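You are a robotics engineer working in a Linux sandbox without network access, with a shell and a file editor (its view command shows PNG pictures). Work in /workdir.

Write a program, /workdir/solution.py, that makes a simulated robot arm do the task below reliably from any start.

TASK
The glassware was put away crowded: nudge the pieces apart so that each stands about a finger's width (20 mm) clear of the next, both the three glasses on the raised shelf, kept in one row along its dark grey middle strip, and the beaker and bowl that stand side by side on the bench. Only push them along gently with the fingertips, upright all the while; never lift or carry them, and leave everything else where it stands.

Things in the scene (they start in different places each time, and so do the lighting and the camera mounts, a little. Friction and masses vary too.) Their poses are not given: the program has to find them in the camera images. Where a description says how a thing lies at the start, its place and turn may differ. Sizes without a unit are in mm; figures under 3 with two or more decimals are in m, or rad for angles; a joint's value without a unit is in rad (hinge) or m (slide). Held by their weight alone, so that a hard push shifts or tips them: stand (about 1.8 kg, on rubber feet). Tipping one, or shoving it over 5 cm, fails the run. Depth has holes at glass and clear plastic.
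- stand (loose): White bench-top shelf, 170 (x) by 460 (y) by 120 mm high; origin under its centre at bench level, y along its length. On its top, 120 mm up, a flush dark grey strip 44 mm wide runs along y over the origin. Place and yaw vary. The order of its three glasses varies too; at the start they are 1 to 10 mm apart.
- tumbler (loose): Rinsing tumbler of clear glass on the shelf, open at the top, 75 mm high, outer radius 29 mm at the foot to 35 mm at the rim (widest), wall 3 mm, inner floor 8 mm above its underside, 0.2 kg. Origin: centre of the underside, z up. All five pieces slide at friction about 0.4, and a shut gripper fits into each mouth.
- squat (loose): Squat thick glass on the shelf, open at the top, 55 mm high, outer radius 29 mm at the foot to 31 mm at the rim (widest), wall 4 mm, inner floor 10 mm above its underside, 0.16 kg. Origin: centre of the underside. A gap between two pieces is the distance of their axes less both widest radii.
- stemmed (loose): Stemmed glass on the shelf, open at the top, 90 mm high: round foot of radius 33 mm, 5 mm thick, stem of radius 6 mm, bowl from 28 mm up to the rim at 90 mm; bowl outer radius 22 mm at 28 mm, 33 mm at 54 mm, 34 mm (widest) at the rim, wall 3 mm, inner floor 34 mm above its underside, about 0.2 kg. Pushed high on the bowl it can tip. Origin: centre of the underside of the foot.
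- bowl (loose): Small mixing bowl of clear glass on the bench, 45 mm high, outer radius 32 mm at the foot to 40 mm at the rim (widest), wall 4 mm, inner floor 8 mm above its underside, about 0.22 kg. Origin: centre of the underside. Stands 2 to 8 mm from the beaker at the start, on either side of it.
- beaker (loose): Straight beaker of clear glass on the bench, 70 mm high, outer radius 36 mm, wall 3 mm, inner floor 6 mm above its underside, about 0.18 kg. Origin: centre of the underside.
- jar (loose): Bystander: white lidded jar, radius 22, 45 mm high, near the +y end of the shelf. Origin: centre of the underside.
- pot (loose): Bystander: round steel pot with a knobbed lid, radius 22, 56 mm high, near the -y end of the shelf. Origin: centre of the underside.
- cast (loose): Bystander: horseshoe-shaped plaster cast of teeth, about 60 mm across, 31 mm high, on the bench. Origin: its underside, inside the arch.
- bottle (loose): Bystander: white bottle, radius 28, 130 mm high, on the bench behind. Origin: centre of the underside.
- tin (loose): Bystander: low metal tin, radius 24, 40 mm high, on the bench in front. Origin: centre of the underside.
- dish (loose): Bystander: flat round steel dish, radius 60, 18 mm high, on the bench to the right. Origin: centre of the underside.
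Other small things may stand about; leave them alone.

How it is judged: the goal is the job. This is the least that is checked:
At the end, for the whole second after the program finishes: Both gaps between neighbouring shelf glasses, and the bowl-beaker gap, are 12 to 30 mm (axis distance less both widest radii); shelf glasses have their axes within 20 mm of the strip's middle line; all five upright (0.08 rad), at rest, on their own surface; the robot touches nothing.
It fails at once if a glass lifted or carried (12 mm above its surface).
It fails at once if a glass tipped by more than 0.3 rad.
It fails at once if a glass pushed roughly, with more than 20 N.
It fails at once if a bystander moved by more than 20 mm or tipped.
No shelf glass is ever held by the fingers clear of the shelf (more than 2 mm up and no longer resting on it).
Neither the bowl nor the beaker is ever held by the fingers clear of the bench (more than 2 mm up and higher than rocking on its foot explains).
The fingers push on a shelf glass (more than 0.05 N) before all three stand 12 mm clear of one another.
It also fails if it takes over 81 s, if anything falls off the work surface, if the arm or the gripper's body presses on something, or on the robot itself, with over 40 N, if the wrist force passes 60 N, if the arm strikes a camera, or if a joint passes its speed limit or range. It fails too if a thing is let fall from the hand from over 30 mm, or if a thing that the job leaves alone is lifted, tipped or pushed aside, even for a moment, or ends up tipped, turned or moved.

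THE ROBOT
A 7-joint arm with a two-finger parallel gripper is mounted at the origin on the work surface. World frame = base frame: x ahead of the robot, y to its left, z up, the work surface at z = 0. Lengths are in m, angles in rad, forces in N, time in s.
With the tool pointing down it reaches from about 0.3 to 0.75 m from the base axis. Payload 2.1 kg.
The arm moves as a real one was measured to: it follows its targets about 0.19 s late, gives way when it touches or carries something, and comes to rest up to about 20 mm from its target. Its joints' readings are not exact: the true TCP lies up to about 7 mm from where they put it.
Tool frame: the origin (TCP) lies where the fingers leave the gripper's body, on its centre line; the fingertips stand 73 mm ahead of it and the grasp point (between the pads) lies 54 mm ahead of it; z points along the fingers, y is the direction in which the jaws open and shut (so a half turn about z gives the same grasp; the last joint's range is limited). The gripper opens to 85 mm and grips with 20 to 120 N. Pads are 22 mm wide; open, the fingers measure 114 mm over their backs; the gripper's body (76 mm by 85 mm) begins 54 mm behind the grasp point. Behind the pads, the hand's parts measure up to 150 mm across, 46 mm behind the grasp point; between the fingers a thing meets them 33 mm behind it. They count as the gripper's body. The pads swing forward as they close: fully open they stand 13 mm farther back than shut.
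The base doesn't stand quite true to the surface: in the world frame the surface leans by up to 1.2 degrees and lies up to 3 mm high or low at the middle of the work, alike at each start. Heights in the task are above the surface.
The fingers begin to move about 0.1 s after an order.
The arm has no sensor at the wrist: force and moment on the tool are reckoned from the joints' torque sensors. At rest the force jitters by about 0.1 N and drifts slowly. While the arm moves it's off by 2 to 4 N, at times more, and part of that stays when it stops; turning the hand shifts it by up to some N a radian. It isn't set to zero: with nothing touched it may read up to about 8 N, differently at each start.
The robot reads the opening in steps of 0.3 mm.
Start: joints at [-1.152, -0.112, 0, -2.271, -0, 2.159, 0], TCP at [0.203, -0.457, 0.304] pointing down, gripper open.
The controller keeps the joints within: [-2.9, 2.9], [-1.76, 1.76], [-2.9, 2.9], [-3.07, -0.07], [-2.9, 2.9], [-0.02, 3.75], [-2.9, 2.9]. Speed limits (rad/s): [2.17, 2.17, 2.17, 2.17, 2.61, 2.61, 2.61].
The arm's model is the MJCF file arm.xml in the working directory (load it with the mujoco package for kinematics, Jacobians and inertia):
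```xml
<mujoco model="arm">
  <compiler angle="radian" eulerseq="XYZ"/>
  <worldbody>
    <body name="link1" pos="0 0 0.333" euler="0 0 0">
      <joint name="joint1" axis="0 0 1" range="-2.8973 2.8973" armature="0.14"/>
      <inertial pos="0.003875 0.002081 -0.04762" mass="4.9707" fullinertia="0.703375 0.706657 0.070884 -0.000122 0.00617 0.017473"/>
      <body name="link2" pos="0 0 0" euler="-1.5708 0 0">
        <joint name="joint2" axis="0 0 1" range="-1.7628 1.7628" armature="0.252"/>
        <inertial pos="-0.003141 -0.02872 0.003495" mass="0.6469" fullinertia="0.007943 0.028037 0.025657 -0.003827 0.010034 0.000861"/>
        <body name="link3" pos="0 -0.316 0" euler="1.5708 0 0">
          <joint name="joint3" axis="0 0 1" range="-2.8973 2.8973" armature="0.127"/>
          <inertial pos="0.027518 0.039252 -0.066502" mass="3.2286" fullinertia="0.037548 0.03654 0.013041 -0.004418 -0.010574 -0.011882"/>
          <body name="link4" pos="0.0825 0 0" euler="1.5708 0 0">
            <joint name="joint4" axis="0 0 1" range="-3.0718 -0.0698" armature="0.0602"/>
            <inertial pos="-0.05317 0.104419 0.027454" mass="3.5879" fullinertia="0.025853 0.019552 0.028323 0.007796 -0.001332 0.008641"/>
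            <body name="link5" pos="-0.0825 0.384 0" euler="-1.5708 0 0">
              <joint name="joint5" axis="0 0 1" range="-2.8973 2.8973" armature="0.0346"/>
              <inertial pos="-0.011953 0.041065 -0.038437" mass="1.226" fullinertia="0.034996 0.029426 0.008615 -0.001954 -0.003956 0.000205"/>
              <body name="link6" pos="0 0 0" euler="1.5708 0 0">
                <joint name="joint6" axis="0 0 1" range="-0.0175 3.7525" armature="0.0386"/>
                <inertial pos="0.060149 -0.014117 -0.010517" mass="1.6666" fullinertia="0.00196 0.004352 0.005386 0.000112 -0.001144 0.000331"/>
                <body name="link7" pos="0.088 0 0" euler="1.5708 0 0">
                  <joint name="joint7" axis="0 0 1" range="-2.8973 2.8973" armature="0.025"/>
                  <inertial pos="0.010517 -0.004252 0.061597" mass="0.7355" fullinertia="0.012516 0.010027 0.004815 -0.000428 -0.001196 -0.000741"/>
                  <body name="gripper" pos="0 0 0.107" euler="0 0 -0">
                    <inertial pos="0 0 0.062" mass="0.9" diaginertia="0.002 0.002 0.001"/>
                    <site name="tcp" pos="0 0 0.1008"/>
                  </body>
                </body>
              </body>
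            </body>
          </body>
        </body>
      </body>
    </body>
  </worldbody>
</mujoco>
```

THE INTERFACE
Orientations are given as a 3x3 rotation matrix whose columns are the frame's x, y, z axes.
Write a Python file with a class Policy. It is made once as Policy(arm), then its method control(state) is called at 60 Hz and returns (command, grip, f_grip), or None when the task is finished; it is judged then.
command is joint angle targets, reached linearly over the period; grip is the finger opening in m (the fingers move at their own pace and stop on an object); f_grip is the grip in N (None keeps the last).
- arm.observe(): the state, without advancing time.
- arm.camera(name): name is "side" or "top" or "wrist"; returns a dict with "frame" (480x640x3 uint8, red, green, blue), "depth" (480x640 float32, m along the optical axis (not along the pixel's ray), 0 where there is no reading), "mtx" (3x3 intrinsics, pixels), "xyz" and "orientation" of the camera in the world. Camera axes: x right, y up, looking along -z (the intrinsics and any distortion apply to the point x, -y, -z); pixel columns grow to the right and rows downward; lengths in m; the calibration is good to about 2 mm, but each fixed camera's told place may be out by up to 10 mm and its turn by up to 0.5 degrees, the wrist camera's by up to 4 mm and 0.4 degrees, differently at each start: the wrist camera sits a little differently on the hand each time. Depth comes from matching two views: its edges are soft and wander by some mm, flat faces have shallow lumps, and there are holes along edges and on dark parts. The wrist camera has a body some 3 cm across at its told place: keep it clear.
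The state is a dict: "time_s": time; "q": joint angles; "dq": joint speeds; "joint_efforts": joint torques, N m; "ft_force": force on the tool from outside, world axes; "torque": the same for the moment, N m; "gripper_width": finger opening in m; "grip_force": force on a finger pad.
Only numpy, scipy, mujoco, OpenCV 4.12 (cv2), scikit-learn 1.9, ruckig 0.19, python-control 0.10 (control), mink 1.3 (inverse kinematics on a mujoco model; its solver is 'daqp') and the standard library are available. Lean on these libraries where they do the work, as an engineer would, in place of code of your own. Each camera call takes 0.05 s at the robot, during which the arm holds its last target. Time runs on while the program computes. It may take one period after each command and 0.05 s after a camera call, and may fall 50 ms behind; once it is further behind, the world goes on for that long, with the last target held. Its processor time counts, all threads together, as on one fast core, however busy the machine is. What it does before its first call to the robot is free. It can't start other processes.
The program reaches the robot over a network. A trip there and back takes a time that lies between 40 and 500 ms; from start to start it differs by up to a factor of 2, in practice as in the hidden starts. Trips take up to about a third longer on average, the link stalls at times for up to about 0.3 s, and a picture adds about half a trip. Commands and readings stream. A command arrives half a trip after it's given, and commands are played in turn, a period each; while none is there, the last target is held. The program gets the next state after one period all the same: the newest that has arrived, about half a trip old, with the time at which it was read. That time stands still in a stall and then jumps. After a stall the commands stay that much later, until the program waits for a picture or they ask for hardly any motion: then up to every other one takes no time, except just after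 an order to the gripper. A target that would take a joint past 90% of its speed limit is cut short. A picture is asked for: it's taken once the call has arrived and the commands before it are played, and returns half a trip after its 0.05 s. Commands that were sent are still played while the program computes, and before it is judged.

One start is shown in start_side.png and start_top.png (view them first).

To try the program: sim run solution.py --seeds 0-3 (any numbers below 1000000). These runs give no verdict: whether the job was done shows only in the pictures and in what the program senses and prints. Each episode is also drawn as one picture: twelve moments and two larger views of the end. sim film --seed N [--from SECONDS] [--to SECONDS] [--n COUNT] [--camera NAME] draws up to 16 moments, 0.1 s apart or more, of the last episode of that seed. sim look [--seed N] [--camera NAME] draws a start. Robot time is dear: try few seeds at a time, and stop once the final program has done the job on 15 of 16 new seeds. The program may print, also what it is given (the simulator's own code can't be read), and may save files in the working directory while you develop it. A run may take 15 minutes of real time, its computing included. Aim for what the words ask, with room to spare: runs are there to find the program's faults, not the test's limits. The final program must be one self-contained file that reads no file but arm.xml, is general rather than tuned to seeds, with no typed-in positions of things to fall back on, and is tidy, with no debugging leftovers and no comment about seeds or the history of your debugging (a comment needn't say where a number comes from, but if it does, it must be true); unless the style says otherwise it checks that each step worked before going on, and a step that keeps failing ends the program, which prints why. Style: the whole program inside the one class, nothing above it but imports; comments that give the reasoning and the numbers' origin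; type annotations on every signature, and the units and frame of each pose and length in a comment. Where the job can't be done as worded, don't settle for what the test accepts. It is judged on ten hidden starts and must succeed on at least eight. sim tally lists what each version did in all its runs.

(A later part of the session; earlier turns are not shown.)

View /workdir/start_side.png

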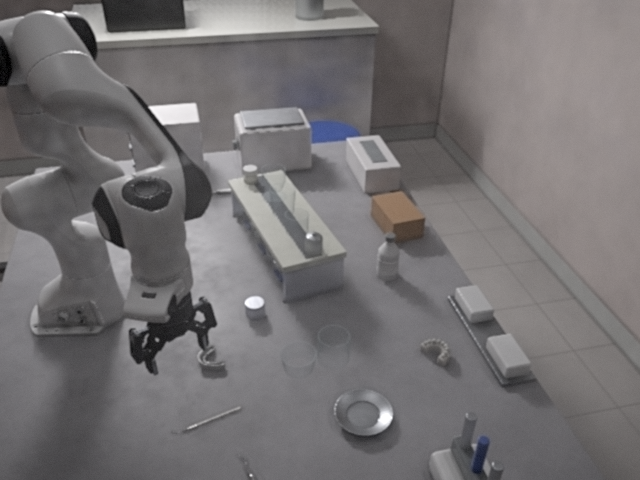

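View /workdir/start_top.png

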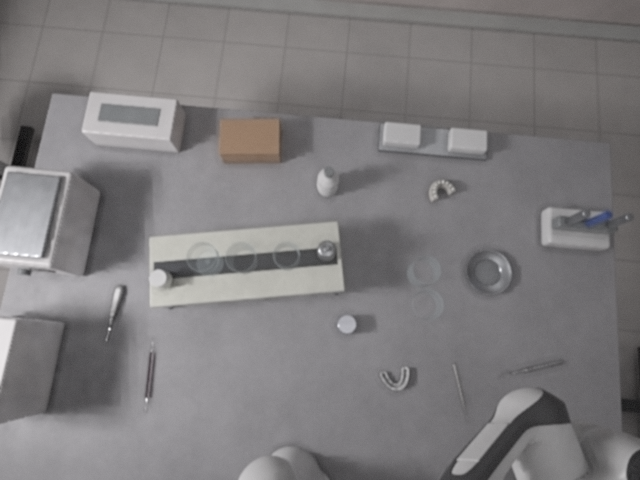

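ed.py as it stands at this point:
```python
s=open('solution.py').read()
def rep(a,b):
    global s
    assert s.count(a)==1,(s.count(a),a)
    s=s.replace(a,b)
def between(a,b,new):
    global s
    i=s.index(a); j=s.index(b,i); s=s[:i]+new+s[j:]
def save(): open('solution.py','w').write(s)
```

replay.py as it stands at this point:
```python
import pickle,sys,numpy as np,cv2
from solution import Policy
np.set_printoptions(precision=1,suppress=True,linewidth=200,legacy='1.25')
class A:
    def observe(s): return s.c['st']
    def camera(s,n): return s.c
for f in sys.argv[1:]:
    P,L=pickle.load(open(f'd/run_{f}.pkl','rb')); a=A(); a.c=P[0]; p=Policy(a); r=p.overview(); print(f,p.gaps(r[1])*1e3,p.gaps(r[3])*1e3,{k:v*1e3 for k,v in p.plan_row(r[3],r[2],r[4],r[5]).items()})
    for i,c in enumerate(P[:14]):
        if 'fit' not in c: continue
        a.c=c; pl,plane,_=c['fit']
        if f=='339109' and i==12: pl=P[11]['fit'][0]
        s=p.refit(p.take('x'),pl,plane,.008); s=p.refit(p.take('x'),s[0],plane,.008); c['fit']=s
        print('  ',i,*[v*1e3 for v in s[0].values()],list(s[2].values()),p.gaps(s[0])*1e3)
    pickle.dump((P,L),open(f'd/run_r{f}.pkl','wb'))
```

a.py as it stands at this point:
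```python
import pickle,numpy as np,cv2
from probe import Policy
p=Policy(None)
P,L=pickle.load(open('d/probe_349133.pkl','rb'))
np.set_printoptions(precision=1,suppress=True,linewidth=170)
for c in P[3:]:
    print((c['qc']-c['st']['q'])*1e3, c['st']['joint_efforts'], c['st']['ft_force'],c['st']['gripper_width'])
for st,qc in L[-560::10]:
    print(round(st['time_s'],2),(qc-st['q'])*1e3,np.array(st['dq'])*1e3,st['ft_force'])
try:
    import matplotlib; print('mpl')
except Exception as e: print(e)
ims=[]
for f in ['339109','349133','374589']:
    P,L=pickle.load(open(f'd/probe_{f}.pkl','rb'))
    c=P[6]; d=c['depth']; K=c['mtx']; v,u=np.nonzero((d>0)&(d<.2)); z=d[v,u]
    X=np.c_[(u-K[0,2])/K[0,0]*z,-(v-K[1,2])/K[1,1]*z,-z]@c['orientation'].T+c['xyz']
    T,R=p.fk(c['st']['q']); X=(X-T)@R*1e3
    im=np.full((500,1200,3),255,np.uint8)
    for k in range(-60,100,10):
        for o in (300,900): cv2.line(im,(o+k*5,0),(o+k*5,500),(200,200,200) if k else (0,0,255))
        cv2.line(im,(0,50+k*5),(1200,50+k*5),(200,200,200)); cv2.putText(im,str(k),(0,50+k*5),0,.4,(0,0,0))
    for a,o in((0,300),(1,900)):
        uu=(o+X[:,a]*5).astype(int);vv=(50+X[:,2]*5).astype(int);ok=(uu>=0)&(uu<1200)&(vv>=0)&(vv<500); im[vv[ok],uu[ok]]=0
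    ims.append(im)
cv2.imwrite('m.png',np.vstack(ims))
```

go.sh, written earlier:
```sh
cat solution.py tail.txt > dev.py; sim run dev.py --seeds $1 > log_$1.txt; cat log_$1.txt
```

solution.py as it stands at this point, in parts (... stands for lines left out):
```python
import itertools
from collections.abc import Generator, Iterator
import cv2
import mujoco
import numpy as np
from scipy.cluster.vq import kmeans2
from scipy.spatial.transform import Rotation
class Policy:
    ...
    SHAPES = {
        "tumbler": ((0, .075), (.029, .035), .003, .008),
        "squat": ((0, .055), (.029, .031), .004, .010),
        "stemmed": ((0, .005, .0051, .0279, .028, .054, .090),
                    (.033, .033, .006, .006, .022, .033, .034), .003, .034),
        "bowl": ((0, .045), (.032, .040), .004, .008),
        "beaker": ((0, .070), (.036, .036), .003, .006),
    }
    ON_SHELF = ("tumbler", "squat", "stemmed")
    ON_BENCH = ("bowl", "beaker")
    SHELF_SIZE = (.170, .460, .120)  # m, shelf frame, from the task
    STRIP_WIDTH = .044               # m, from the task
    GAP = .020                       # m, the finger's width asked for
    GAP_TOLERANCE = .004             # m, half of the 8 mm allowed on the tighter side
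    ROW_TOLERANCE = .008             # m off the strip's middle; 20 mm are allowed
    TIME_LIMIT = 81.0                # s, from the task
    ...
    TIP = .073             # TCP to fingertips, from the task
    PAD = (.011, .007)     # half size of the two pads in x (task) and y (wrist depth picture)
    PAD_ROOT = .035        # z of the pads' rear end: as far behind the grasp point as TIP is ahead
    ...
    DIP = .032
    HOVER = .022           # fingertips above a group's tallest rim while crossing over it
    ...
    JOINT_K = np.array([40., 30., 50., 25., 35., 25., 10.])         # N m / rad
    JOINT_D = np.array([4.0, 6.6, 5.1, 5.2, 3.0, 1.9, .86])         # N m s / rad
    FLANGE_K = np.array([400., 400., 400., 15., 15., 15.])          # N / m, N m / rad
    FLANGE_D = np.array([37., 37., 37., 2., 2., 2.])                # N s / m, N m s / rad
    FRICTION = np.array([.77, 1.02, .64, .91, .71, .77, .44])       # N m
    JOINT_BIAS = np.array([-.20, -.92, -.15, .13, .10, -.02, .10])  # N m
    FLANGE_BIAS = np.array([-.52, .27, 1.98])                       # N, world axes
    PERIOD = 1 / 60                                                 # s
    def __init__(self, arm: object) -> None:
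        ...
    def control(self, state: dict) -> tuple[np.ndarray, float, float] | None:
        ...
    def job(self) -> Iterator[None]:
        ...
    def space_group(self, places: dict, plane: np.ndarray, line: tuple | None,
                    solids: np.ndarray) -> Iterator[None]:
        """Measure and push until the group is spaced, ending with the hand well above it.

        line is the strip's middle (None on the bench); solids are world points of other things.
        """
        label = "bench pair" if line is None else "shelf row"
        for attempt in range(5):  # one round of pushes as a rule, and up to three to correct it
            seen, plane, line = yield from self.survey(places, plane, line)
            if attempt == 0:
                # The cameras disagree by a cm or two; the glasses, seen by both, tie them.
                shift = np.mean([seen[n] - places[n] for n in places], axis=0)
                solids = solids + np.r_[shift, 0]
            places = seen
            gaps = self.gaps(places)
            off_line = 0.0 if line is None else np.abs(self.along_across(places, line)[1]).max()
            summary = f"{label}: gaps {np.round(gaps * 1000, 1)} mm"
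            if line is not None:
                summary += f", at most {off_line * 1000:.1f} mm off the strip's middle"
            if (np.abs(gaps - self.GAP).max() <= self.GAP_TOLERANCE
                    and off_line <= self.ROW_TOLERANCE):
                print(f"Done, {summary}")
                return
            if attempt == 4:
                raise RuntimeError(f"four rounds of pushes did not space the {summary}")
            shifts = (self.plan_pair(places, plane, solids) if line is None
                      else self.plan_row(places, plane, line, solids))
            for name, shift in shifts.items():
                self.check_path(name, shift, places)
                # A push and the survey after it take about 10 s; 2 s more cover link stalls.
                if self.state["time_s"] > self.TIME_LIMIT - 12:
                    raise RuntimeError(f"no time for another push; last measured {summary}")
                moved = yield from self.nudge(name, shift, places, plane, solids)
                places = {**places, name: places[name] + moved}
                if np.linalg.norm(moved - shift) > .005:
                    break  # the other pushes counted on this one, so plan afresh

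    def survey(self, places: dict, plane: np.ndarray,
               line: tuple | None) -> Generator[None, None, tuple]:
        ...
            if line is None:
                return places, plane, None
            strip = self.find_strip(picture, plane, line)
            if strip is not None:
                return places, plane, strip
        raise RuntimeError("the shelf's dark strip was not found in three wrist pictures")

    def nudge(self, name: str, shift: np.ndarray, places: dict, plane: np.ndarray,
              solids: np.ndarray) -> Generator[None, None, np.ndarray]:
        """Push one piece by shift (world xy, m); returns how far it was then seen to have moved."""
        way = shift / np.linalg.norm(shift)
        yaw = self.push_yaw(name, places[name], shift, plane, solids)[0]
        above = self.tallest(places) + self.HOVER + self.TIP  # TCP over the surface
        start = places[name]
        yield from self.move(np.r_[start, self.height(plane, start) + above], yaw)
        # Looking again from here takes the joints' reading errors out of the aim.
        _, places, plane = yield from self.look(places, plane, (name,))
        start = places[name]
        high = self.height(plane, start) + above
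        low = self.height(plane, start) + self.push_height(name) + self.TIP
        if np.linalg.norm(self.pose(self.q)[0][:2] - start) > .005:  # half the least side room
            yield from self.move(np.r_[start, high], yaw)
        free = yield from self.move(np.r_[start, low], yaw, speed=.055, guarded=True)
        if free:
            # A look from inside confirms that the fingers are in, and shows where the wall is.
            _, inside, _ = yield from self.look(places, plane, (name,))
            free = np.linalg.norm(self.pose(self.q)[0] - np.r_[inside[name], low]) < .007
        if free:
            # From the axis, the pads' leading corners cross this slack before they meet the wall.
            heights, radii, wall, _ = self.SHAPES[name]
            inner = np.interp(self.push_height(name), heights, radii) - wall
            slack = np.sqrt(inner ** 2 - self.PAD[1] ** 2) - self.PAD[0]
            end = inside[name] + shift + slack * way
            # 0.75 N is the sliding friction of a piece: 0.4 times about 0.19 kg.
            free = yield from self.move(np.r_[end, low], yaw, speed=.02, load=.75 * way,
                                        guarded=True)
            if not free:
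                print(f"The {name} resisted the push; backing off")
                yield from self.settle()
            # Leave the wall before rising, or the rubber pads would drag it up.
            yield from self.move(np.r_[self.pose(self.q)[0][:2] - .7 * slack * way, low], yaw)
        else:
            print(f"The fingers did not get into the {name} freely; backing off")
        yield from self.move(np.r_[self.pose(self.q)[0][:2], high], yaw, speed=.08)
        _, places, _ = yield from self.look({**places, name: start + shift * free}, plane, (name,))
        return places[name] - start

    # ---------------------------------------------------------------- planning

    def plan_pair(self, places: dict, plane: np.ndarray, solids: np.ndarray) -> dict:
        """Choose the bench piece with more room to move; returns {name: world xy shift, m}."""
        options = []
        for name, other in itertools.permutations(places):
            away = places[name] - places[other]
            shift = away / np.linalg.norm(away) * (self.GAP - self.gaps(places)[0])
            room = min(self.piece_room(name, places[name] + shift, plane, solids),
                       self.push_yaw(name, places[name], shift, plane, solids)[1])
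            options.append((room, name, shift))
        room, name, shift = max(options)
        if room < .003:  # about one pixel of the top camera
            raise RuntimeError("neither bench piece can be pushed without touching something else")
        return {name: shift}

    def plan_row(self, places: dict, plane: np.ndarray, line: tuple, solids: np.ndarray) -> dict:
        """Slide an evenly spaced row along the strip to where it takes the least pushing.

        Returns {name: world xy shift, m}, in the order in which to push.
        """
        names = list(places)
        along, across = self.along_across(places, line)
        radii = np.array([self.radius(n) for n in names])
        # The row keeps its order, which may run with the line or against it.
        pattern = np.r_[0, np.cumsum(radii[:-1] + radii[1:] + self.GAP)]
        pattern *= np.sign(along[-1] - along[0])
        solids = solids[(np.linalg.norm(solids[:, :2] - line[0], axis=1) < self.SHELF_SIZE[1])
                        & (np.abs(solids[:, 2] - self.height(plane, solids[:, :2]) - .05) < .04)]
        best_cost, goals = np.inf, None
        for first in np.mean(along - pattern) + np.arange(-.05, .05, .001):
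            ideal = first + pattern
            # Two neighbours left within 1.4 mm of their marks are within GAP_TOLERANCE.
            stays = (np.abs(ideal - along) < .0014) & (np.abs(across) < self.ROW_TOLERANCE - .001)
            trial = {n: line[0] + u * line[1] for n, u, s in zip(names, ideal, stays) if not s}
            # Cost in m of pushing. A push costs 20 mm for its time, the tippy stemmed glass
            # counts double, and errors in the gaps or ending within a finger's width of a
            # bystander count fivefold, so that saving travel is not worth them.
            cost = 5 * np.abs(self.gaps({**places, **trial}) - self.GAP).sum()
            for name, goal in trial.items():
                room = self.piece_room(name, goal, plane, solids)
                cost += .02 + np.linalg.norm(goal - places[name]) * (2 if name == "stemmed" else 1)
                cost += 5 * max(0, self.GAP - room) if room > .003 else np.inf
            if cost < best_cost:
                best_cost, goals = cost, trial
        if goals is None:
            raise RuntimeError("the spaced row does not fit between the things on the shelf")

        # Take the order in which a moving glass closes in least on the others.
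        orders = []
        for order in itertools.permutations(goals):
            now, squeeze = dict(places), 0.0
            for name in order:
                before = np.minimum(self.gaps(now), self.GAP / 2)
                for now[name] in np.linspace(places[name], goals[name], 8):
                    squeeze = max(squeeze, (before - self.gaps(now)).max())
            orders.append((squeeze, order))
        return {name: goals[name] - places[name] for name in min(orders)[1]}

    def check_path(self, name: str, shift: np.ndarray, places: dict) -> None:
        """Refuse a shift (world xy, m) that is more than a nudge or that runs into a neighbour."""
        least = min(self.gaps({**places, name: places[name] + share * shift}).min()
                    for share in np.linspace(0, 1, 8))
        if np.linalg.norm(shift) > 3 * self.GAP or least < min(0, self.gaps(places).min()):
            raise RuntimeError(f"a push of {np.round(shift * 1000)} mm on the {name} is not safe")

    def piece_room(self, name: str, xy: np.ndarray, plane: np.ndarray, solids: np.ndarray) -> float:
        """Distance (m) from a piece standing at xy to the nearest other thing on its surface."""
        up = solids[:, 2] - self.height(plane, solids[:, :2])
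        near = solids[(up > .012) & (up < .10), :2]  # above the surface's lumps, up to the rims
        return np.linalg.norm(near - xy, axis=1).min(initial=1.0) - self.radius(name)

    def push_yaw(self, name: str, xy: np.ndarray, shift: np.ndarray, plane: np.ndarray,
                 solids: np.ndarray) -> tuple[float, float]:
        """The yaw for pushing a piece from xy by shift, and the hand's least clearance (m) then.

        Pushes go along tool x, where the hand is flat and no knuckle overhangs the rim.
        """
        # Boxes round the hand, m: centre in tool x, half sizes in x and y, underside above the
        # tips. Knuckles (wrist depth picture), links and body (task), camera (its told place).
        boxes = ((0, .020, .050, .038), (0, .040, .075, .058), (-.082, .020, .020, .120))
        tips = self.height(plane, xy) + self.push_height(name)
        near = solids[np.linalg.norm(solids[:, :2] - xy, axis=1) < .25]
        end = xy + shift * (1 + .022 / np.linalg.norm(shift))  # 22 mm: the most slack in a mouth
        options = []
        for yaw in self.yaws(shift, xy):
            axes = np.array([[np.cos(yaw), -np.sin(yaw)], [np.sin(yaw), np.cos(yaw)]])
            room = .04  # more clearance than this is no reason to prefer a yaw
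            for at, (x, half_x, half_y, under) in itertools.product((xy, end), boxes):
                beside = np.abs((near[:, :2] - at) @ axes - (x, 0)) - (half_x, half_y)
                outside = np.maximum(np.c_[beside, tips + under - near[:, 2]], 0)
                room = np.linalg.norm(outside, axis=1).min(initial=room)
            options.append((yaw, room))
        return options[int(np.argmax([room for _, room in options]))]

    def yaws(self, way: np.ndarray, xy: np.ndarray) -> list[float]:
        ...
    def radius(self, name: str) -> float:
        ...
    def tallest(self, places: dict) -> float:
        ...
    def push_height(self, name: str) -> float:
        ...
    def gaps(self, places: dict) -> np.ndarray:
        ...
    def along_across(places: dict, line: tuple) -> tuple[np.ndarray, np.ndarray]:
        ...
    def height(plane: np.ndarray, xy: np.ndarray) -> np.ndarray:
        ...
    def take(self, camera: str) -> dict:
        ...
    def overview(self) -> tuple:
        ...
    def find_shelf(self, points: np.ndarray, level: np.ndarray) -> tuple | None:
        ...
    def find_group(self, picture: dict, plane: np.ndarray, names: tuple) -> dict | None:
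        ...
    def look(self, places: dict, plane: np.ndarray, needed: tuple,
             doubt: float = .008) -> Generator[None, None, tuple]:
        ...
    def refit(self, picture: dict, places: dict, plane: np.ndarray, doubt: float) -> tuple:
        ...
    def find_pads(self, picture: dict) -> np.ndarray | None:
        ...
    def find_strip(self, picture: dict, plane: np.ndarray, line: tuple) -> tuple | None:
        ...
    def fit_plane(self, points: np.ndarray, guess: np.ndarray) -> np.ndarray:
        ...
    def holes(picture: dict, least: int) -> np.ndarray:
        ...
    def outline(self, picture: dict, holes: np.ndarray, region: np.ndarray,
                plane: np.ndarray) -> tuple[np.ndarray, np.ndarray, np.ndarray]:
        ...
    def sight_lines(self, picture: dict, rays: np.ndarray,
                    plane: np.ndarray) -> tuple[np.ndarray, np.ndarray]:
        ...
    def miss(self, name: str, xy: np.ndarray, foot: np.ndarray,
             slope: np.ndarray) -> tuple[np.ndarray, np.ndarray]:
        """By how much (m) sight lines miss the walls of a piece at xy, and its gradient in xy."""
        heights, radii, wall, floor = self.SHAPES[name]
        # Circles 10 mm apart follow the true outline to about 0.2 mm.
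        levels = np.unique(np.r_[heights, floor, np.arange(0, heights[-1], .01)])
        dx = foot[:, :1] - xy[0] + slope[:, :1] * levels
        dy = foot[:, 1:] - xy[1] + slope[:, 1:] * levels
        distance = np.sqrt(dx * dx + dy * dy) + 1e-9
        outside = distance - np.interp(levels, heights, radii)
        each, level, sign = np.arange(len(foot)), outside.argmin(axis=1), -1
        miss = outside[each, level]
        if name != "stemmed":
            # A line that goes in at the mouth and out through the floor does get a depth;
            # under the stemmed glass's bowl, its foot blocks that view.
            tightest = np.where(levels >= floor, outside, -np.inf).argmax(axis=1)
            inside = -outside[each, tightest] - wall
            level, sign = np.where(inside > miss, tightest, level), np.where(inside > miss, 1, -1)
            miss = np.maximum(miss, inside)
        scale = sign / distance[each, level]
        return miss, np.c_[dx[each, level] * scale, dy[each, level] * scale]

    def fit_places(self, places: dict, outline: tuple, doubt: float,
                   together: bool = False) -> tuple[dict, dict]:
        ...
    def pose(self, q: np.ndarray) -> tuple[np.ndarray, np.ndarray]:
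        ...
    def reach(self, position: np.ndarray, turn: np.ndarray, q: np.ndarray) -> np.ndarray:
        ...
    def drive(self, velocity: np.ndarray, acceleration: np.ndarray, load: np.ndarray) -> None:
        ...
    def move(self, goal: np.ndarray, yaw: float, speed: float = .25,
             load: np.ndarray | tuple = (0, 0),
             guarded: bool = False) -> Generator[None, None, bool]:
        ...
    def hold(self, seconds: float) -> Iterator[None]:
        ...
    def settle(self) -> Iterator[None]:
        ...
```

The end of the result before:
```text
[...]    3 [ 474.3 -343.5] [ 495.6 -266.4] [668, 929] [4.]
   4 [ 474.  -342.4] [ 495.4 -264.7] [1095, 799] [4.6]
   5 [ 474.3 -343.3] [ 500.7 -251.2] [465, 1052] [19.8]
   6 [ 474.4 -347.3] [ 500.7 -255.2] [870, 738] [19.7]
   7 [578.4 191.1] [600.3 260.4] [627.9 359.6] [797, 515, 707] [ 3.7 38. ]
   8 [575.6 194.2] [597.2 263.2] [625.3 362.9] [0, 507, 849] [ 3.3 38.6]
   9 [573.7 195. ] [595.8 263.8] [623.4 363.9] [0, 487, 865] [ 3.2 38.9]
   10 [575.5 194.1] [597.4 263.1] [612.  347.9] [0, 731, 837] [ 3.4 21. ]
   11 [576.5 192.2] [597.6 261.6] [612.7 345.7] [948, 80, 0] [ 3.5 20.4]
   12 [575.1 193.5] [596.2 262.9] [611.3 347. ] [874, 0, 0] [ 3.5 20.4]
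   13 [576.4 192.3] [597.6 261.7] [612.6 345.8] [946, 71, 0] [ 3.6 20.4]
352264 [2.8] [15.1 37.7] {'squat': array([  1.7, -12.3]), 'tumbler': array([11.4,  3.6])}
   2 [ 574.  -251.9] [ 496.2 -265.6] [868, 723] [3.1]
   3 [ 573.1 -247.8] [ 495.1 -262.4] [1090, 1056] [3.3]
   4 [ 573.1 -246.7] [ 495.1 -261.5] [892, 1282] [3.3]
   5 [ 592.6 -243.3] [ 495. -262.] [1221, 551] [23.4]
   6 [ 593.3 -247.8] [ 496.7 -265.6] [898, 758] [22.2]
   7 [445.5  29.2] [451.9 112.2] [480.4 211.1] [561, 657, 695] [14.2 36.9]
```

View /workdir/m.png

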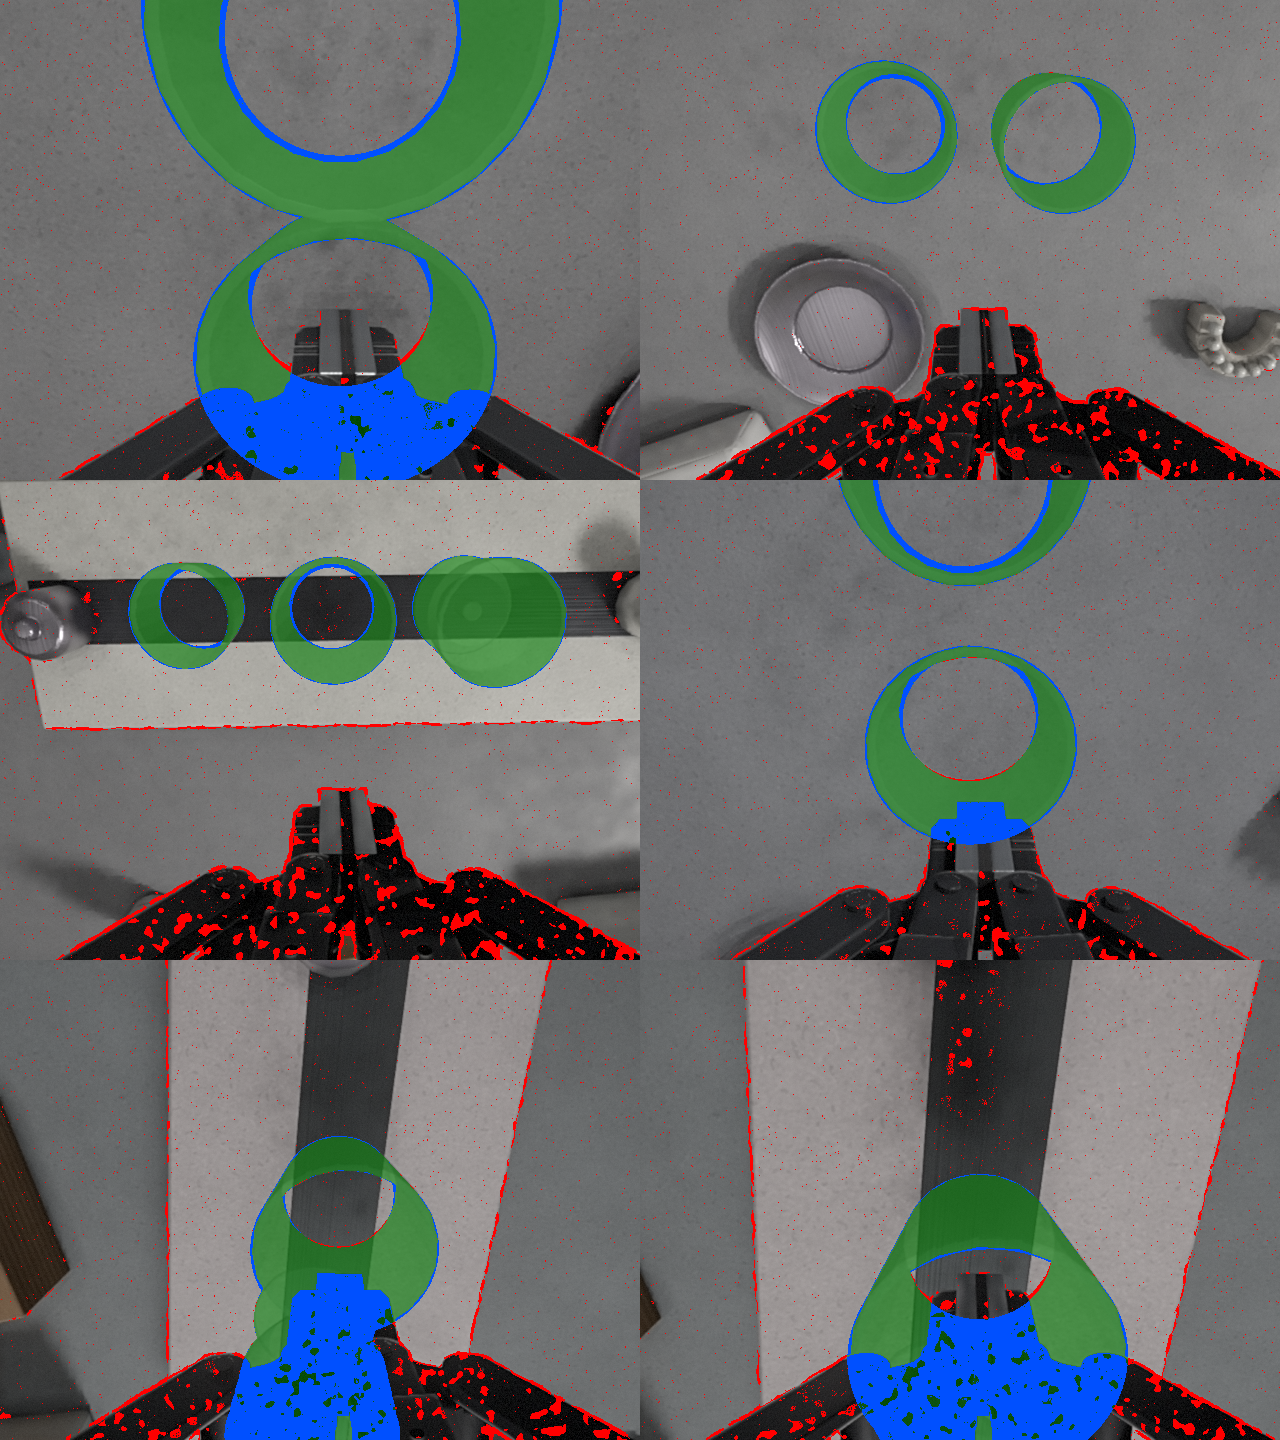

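```bash
cd /workdir; python - <<'E'
from ed import *
between("            # A line that goes in at the mouth","            miss = np.maximum",'''            # A line that goes in at the mouth and out through the underside (to 1 mm from its
            # edge, in wrist pictures) does get a depth. The stemmed glass's foot blocks that view.
            at_foot, at_rim = -outside[:, 0] - .001, -outside[:, -1] - wall
            inside = np.minimum(at_foot, at_rim)
            level = np.where(inside > miss, np.where(at_foot < at_rim, 0, -1), level)
            sign = np.where(inside > miss, 1, -1)
''')
rep("heights, radii, wall, floor = self.SHAPES[name]","heights, radii, wall, _ = self.SHAPES[name]")
rep("np.r_[heights, floor, np","np.r_[heights, np")
save()
E
python replay.py 349133; sh go.sh 2-4
```

```text
349133 [6.8] [40.3  5.6] {'tumbler': array([-19.5, -15.5])}
   2 [ 481.6 -415.4] [ 515.1 -339.6] [972, 982] [6.9]
   3 [ 481.8 -414.1] [ 515. -338.] [1089, 1075] [7.]
   4 [ 482.  -412.3] [ 515.2 -336. ] [1038, 1351] [7.2]
   5 [ 476.4 -427.7] [ 514.9 -338.2] [1173, 809] [21.5]
   6 [ 476.2 -429. ] [ 515.2 -339.7] [962, 979] [21.4]
   7 [446.7 103.9] [480.6 204.4] [470.7 278.8] [738, 806, 582] [40.  6.]
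   8 [444.4 105.7] [478.3 206.6] [468.5 281.2] [803, 830, 472] [40.4  6.2]
   9 [443.5 106.5] [476.8 207.5] [467.  282.5] [870, 772, 285] [40.4  6.6]
   10 [444.7 105.5] [457.3 193.6] [468.5 281.1] [1150, 895, 329] [23.  19.2]
   11 [446.8 103.8] [459.5 191.6] [470.8 278.7] [736, 849, 572] [22.7 18.8]
seed 2: ran (15.38 s, 0.18 s of it while the program computed)
  peaks (forces smoothed over 0.04 s; joint_speed as a share of its limit): {'wrist_N': 2.29, 'joint_speed': 0.76}
  printed:
    TOP ['beaker', 'bowl'] [2.8] ['stemmed', 'tumbler', 'squat'] [15.1 37.7] [  1.5 -10.5  -4.3] lag 0.17
    cam [ 3.3  0.  -0.5]
       look 2.5 [ -4.9 -11.4] [ -4.9 -10.5] [946, 929] gaps [2.7] tilt [-2.1 -9.7] err [-0.1  0.2  0.5]
       look 4.4 [-0.6  4.1] [-1.1  3.6] [1075, 1124] gaps [3.3] tilt [-3.8 -3. ] err [-0.5 -0.1  0.6]
       guarded 4.2-5.4 maxF 3.8
       look 5.9 [-0.1  1.1] [0.1 1. ] [887, 1308] gaps [3.1] tilt [-3.3 -2. ] err [-0.4  0.1  0.7]
       guarded 5.6-7.8 maxF 3.3
       look 9.4 [0.8 1.1] [-0.1  0.2] [1214, 836] gaps [21.7] tilt [-3.4 -3.1] err [ 0.5 -0.4 -0.4]
     NUDGE beaker 17.3 err along 1.0 across -1.0 yaw 0.18 room 40 43
       look 11.3 [-0.1 -0.3] [0.1 0.1] [967, 948] gaps [20.7] tilt [-2.1 -9.8] err [ 0.4  0.  -0.3]
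    Done, bench pair: gaps [20.7] mm
       look 13.9 [-2.3 -5.5] [-0.9 -6.4] [ 0.9 -7.5] [565, 844, 730] gaps [14.2 37.1] tilt [6.  1.5] err [0.3 0.2 0.1]
    Stopped: the spaced row does not fit between the things on the shelf
    d/run_352264.pkl
seed 3: ran (31.97 s, 0.31 s of it while the program computed)
  peaks (forces smoothed over 0.04 s; joint_speed as a share of its limit): {'wrist_N': 2.27, 'joint_speed': 0.77}
  printed:
    TOP ['bowl', 'beaker'] [2.6] ['stemmed', 'squat', 'tumbler'] [16.2 41.9] [  4.8   1.9 -12.1] lag 0.23
    cam [ 0.2  0.5 -1.7]
       look 2.9 [ 2. -1.] [ 3.1 -0. ] [968, 980] gaps [2.8] tilt [-0.9 -8.8] err [-0.3  0.5  0.3]
       look 4.9 [-0.6  1.7] [-1.   1.6] [1087, 1081] gaps [3.] tilt [ -5.3 -12. ] err [-0.2  0.3  0.7]
       guarded 4.5-6.1 maxF 3.6
       look 6.7 [0.  1.7] [-0.2  1.9] [859, 1501] gaps [3.2] tilt [ -4.7 -11. ] err [-0.3 -0.1  0.8]
       guarded 6.3-8.5 maxF 3.9
       look 10.3 [0.9 0.2] [ 0.1 -0. ] [1181, 859] gaps [20.5] tilt [ -5.6 -12.3] err [ 0.7 -0.3 -0.5]
     NUDGE bowl 17.2 err along 0.3 across -0.9 yaw -0.94 room 40 86
       look 12.2 [-0.1  0. ] [0. 0.] [966, 983] gaps [20.2] tilt [-1.1 -9. ] err [ 0.1 -0.1 -0.5]
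    Done, bench pair: gaps [20.2] mm
       look 15.4 [7.4 0.9] [8.5 0.4] [10.4  0.3] [583, 752, 816] gaps [15.6 41.4] tilt [10.5 -0.6] err [-0.1  0.1  0.3]
       look 17.0 [-2.2  0.4] [-2.9  1. ] [-3.6  1.5] [297, 871, 748] gaps [16.3 42. ] tilt [ 6.1 -0.4] err [-0.2  0.1  0. ]
       guarded 16.7-18.6 maxF 3.7
       look 19.1 [-1.5  1.1] [-1.6  1.9] [-0.8  1.5] [112, 906, 757] gaps [17.1 41.4] tilt [6.1 2.4] err [-0.  -0.4  0.3]
       guarded 18.8-20.3 maxF 3.9
       look 22.3 [-0.   0.1] [0.4 0.9] [-0.1  0.1] [224, 848, 952] gaps [21.5 36.7] tilt [5.9 0.3] err [ 0.  -0.1  0.1]
     NUDGE squat 5.2 err along 0.5 across 0.8 yaw -0.94 room 40 142
       look 23.5 [-3.7  1.7] [-3.6  0.9] [-3.8  1.8] [0, 182, 998] gaps [20.1 36.9] tilt [7.  2.5] err [ 0.3 -0.3  0.6]
       guarded 23.2-24.7 maxF 3.5
       look 25.3 [-1.5  1.1] [-1.5  1.1] [-1.5  1.1] [0, 0, 951] gaps [20.1 36.9] tilt [7.5 3.8] err [-0.1 -0.4  0.4]
       guarded 24.9-27.0 maxF 2.4
       look 28.9 [ 0.9 -1.1] [0.3 0.5] [ 0.  -1.1] [60, 430, 934] gaps [21.7 18.5] tilt [7.9 1.6] err [ 0.1  0.1 -0.1]
     NUDGE tumbler 19.6 err along 0.9 across 0.6 yaw -0.95 room 40 52
       look 30.5 [ 0.1 -0.1] [ 0.2 -0.2] [-0.   0.1] [571, 758, 827] gaps [20.8 18.3] tilt [10.2 -1.6] err [0.6 0.1 0.1]
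    Done, shelf row: gaps [20.8 18.3] mm, at most 6.4 mm off the strip's middle
    d/run_364827.pkl
seed 4: ran (32.28 s, 0.28 s of it while the program computed)
  peaks (forces smoothed over 0.04 s; joint_speed as a share of its limit): {'wrist_N': 2.53, 'joint_speed': 0.77}
  printed:
    TOP ['beaker', 'bowl'] [4.3] ['tumbler', 'stemmed', 'squat'] [ 3.6 39.3] [-1.8  4.   9. ] lag 0.19
    cam [-0.2  0.6  2.7]
       look 2.4 [11.3 -9.4] [11.4 -9.5] [980, 961] gaps [4.1] tilt [ -4.1 -10.8] err [0.1 0.3 0.6]
       look 4.3 [-0.1  3.4] [-0.2  3.7] [1138, 991] gaps [4.4] tilt [-4.  -3.4] err [-0.9  0.2  0.1]
       guarded 4.0-5.6 maxF 2.7
       look 6.0 [-0.1  1. ] [-0.1  1.5] [1468, 830] gaps [4.8] tilt [-2.9 -2. ] err [-0.7  0.2  0.3]
       guarded 5.8-7.9 maxF 3.7
       look 9.7 [0.1 0.3] [0.  0.3] [822, 1163] gaps [20.2] tilt [-3.2 -2.7] err [-0.1  0.1 -0.3]
     NUDGE bowl 15.9 err along 0.3 across -0.1 yaw 1.30 room 40 79
       look 11.6 [ 0.  -0.3] [-0.1 -0.7] [964, 946] gaps [19.9] tilt [ -4.3 -11.1] err [0.2 0.2 0.2]
    Done, bench pair: gaps [19.9] mm
       look 14.9 [12.8 -6. ] [13.2 -5.9] [13.6 -7.1] [796, 515, 753] gaps [ 3.8 38.2] tilt [10.6 -2.4] err [-0.2 -0.   0.5]
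       look 16.5 [-2.8  3.1] [-3.1  2.7] [-2.6  3.4] [0, 504, 885] gaps [ 3.5 38.9] tilt [11.6  4.9] err [-0.3 -0.6  0.6]
       guarded 16.2-18.1 maxF 5.4
       look 18.5 [-2.   0.8] [-1.4  0.7] [-2.1  0.9] [0, 488, 864] gaps [ 3.5 39. ] tilt [10.7  3.9] err [-0.2 -0.4  0.8]
       guarded 18.3-20.3 maxF 4.9
       look 22.3 [-0.1 -0. ] [ 0.2 -0. ] [-0.2 -0.1] [0, 736, 866] gaps [ 3.6 21.1] tilt [11.1  5.4] err [ 0.7  0.4 -0.4]
     NUDGE squat 20.0 err along 0.2 across 0.1 yaw 0.85 room 40 60
       look 23.6 [-2.   1.8] [-2.6  1.4] [-2.1  1.8] [955, 72, 0] gaps [ 3.3 20.9] tilt [5.5 2. ] err [ 0.5 -0.7 -0.5]
       guarded 23.3-24.8 maxF 4.5
       look 25.3 [-1.3  1. ] [-1.3  1. ] [-1.3  1. ] [886, 0, 0] gaps [ 3.3 20.9] tilt [5.6 3.2] err [-0.4 -0.3  0.3]
       guarded 25.0-26.9 maxF 3.4
       look 28.7 [ 1.1 -0.2] [0.4 0.7] [ 1.  -0.1] [950, 49, 0] gaps [19.9 20.2] tilt [5.  1.6] err [ 0.   0.2 -0.2]
     NUDGE tumbler 16.0 err along 0.0 across -1.1 yaw 1.44 room 40 51
       look 30.9 [ 0.4 -0.2] [ 0.5 -0.4] [ 0.4 -0.3] [823, 521, 726] gaps [19.4 20.6] tilt [10.2 -2.6] err [-0.2  0.   0.5]
    Done, shelf row: gaps [19.4 20.6] mm, at most 4.4 mm off the strip's middle
    d/run_339109.pkl
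seed 2 drawn, picture: /workdir/pics/film_13_2.png
seed 3 drawn, picture: /workdir/pics/film_13_3.png
seed 4 drawn, picture: /workdir/pics/film_13_4.png
3 run
```

```bash
cd /workdir; python - <<'E'
import pickle,numpy as np
from solution import Policy
class A:
    def observe(s): return s.c['st']
    def camera(s,n): return s.c
P,L=pickle.load(open('d/run_352264.pkl','rb')); a=A(); a.c=P[0]; p=Policy(a); b,_,sh,row,line,sol=p.overview()
k=(np.linalg.norm(sol[:,:2]-line[0],axis=1)<.15)&(sol[:,2]>.1)
for pl in (sh,P[-1]['fit'][1]): print(np.percentile(sol[k,2]-p.height(pl,sol[k,:2]),(50,99,100))*1e3)
from ed import *
rep('''        label = "bench pair" if line is None else "shelf row"
''','''        label = "bench pair" if line is None else "shelf row"
        # From here on a solid's z is its height above this surface, free of the camera's error.
        solids = np.c_[solids[:, :2], solids[:, 2] - self.height(plane, solids[:, :2])]
''')
rep('''self.plan_pair(places, plane, solids) if line is None
                      else self.plan_row(places, plane, line, solids))''','''self.plan_pair(places, solids) if line is None
                      else self.plan_row(places, line, solids))''')
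rep("def plan_pair(self, places: dict, plane: np.ndarray, ","def plan_pair(self, places: dict, ")
rep("def plan_row(self, places: dict, plane: np.ndarray, ","def plan_row(self, places: dict, ")
import ed
ed.s=ed.s.replace("shift, plane, solids)","shift, solids)").replace("goal, plane, solids)","goal, solids)")
between("        solids = solids[(np.linalg.norm(solids[:, :2] - line[0]","        best_cost",'''        solids = solids[solids[:, 2] > .01]  # dropping the shelf itself speeds up the search
        solids = solids[np.linalg.norm(solids[:, :2] - places[names[1]], axis=1) < .3]
''')
between("    def piece_room","        return np.linalg",'''    def piece_room(self, name: str, xy: np.ndarray, solids: np.ndarray) -> float:
        """Distance (m) from a piece standing at xy to the nearest other thing on its surface."""
        near = solids[solids[:, 2] > .01, :2]  # the lumps in a flat face's depth are lower
''')
rep('''shift: np.ndarray, plane: np.ndarray,
                 solids''','''shift: np.ndarray,
                 solids''')
rep("tips = self.height(plane, xy) + self.push_height(name)","tips = self.push_height(name)")
save()
t=open('tail.txt').read().replace("s.push_yaw(n,pl[n],sh,plane,sol)","s.push_yaw(n,pl[n],sh,sol)").replace("+sh,plane,sol","+sh,sol")
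open('tail.txt','w').write(t)
E
sh go.sh 2 | grep -v -E "look|guarded"; sh go.sh 7-11 | grep -v -E "look|guarded"
```

```text
[0.06182641 5.6978089  9.68844594]
[ 4.26621027 10.00181144 14.16972187]
seed 2: ran (30.67 s, 0.24 s of it while the program computed)
  peaks (forces smoothed over 0.04 s; joint_speed as a share of its limit): {'wrist_N': 2.31, 'joint_speed': 0.76}
  printed:
    TOP ['beaker', 'bowl'] [2.8] ['stemmed', 'tumbler', 'squat'] [15.1 37.7] [  1.5 -10.5  -4.3] lag 0.17
    cam [ 3.3  0.  -0.5]
     NUDGE beaker 17.3 err along 1.0 across -1.0 yaw 0.18 room 40 85
    Done, bench pair: gaps [20.7] mm
     NUDGE squat 11.2 err along 1.5 across -0.4 yaw -1.33 room 35 37
     NUDGE tumbler 13.0 err along 1.1 across -0.0 yaw 0.33 room 40 119
    Done, shelf row: gaps [20.5 18.7] mm, at most 1.1 mm off the strip's middle
    d/run_352264.pkl
seed 2 drawn, picture: /workdir/pics/film_14_2.png
1 run
seed 7: ran (32.93 s, 0.25 s of it while the program computed)
  peaks (forces smoothed over 0.04 s; joint_speed as a share of its limit): {'wrist_N': 2.47, 'joint_speed': 0.76}
  printed:
    TOP ['bowl', 'beaker'] [4.9] ['stemmed', 'squat', 'tumbler'] [6.6 6.6] [-4.3  2.  -4.1] lag 0.19
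    cam [ 0.6  1.7 -1.1]
     NUDGE bowl 15.0 err along -0.0 across -0.4 yaw -1.17 room 40 73
    Done, bench pair: gaps [19.9] mm
     NUDGE tumbler 28.1 err along 0.5 across -0.6 yaw 1.32 room 40 43
     NUDGE squat 14.5 err along 1.0 across 0.5 yaw 1.68 room 40 133
    Done, shelf row: gaps [21.1 19.3] mm, at most 2.3 mm off the strip's middle
    d/run_332829.pkl
seed 8: ran (32.02 s, 0.31 s of it while the program computed)
  peaks (forces smoothed over 0.04 s; joint_speed as a share of its limit): {'wrist_N': 2.46, 'joint_speed': 0.77}
  printed:
    TOP ['beaker', 'bowl'] [5.5] ['stemmed', 'tumbler', 'squat'] [3.9 4.4] [ 4.2 -4.7 -6.1] lag 0.15
    cam [ 1.6  1.8 -0.9]
     NUDGE bowl 14.4 err along 0.0 across -0.0 yaw 1.12 room 40 67
    Done, bench pair: gaps [19.8] mm
     NUDGE squat 32.6 err along 1.3 across 0.6 yaw 1.51 room 35 41
     NUDGE tumbler 17.1 err along 0.8 across -1.0 yaw 1.43 room 40 123
    Done, shelf row: gaps [20.4 20.1] mm, at most 4.4 mm off the strip's middle
    d/run_371144.pkl
seed 9: ran (30.68 s, 0.29 s of it while the program computed)
  peaks (forces smoothed over 0.04 s; joint_speed as a share of its limit): {'wrist_N': 2.31, 'joint_speed': 0.77}
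  printed:
    TOP ['bowl', 'beaker'] [7.3] ['tumbler', 'squat', 'stemmed'] [ 7.4 31.6] [ -4.9  -6.1 -18.4] lag 0.17
    cam [ 0.5 -1.2 -1.1]
     NUDGE bowl 12.8 err along -0.2 across -0.3 yaw -1.76 room 40 62
    Done, bench pair: gaps [19.8] mm
     NUDGE squat 14.0 err along 0.4 across 0.9 yaw 1.29 room 40 133
     NUDGE stemmed 18.2 err along 1.9 across -2.1 yaw 0.24 room 40 45
    Done, shelf row: gaps [19.9 22.4] mm, at most 3.9 mm off the strip's middle
    d/run_352266.pkl
seed 10: ran (31.97 s, 0.23 s of it while the program computed)
  peaks (forces smoothed over 0.04 s; joint_speed as a share of its limit): {'wrist_N': 2.46, 'joint_speed': 0.77}
  printed:
    TOP ['beaker', 'bowl'] [5.9] ['stemmed', 'tumbler', 'squat'] [4.5 5.8] [-0.7 -1.   1.4] lag 0.17
    cam [3.3 3.  1.8]
     NUDGE bowl 14.1 err along 0.5 across 0.4 yaw 1.67 room 40 106
    Done, bench pair: gaps [20.4] mm
     NUDGE squat 29.8 err along 0.3 across 0.7 yaw 1.42 room 39 48
     NUDGE tumbler 15.6 err along 0.5 across -1.0 yaw 1.33 room 40 128
    Done, shelf row: gaps [20.2 19.6] mm, at most 1.1 mm off the strip's middle
    d/run_376527.pkl
seed 11: ran (24.22 s, 0.21 s of it while the program computed)
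  peaks (forces smoothed over 0.04 s; joint_speed as a share of its limit): {'wrist_N': 2.29, 'joint_speed': 0.77}
  printed:
    TOP ['beaker', 'bowl'] [3.] ['squat', 'stemmed', 'tumbler'] [39.7  2.4] [4.3 5.6 1.6] lag 0.17
    cam [ 3.9 -0.7  1.1]
     NUDGE bowl 16.8 err along 0.0 across -0.1 yaw -0.83 room 40 41
    Done, bench pair: gaps [19.9] mm
     NUDGE stemmed 19.1 err along 0.2 across 2.3 yaw 1.04 room 40 121
    Done, shelf row: gaps [22.1 20.3] mm, at most 3.6 mm off the strip's middle
    d/run_344213.pkl
seed 7 drawn, picture: /workdir/pics/film_19_7.png
seed 8 drawn, picture: /workdir/pics/film_19_8.png
seed 9 drawn, picture: /workdir/pics/film_19_9.png
seed 10 drawn, picture: /workdir/pics/film_19_10.png
seed 11 drawn, picture: /workdir/pics/film_19_11.png
5 run
```

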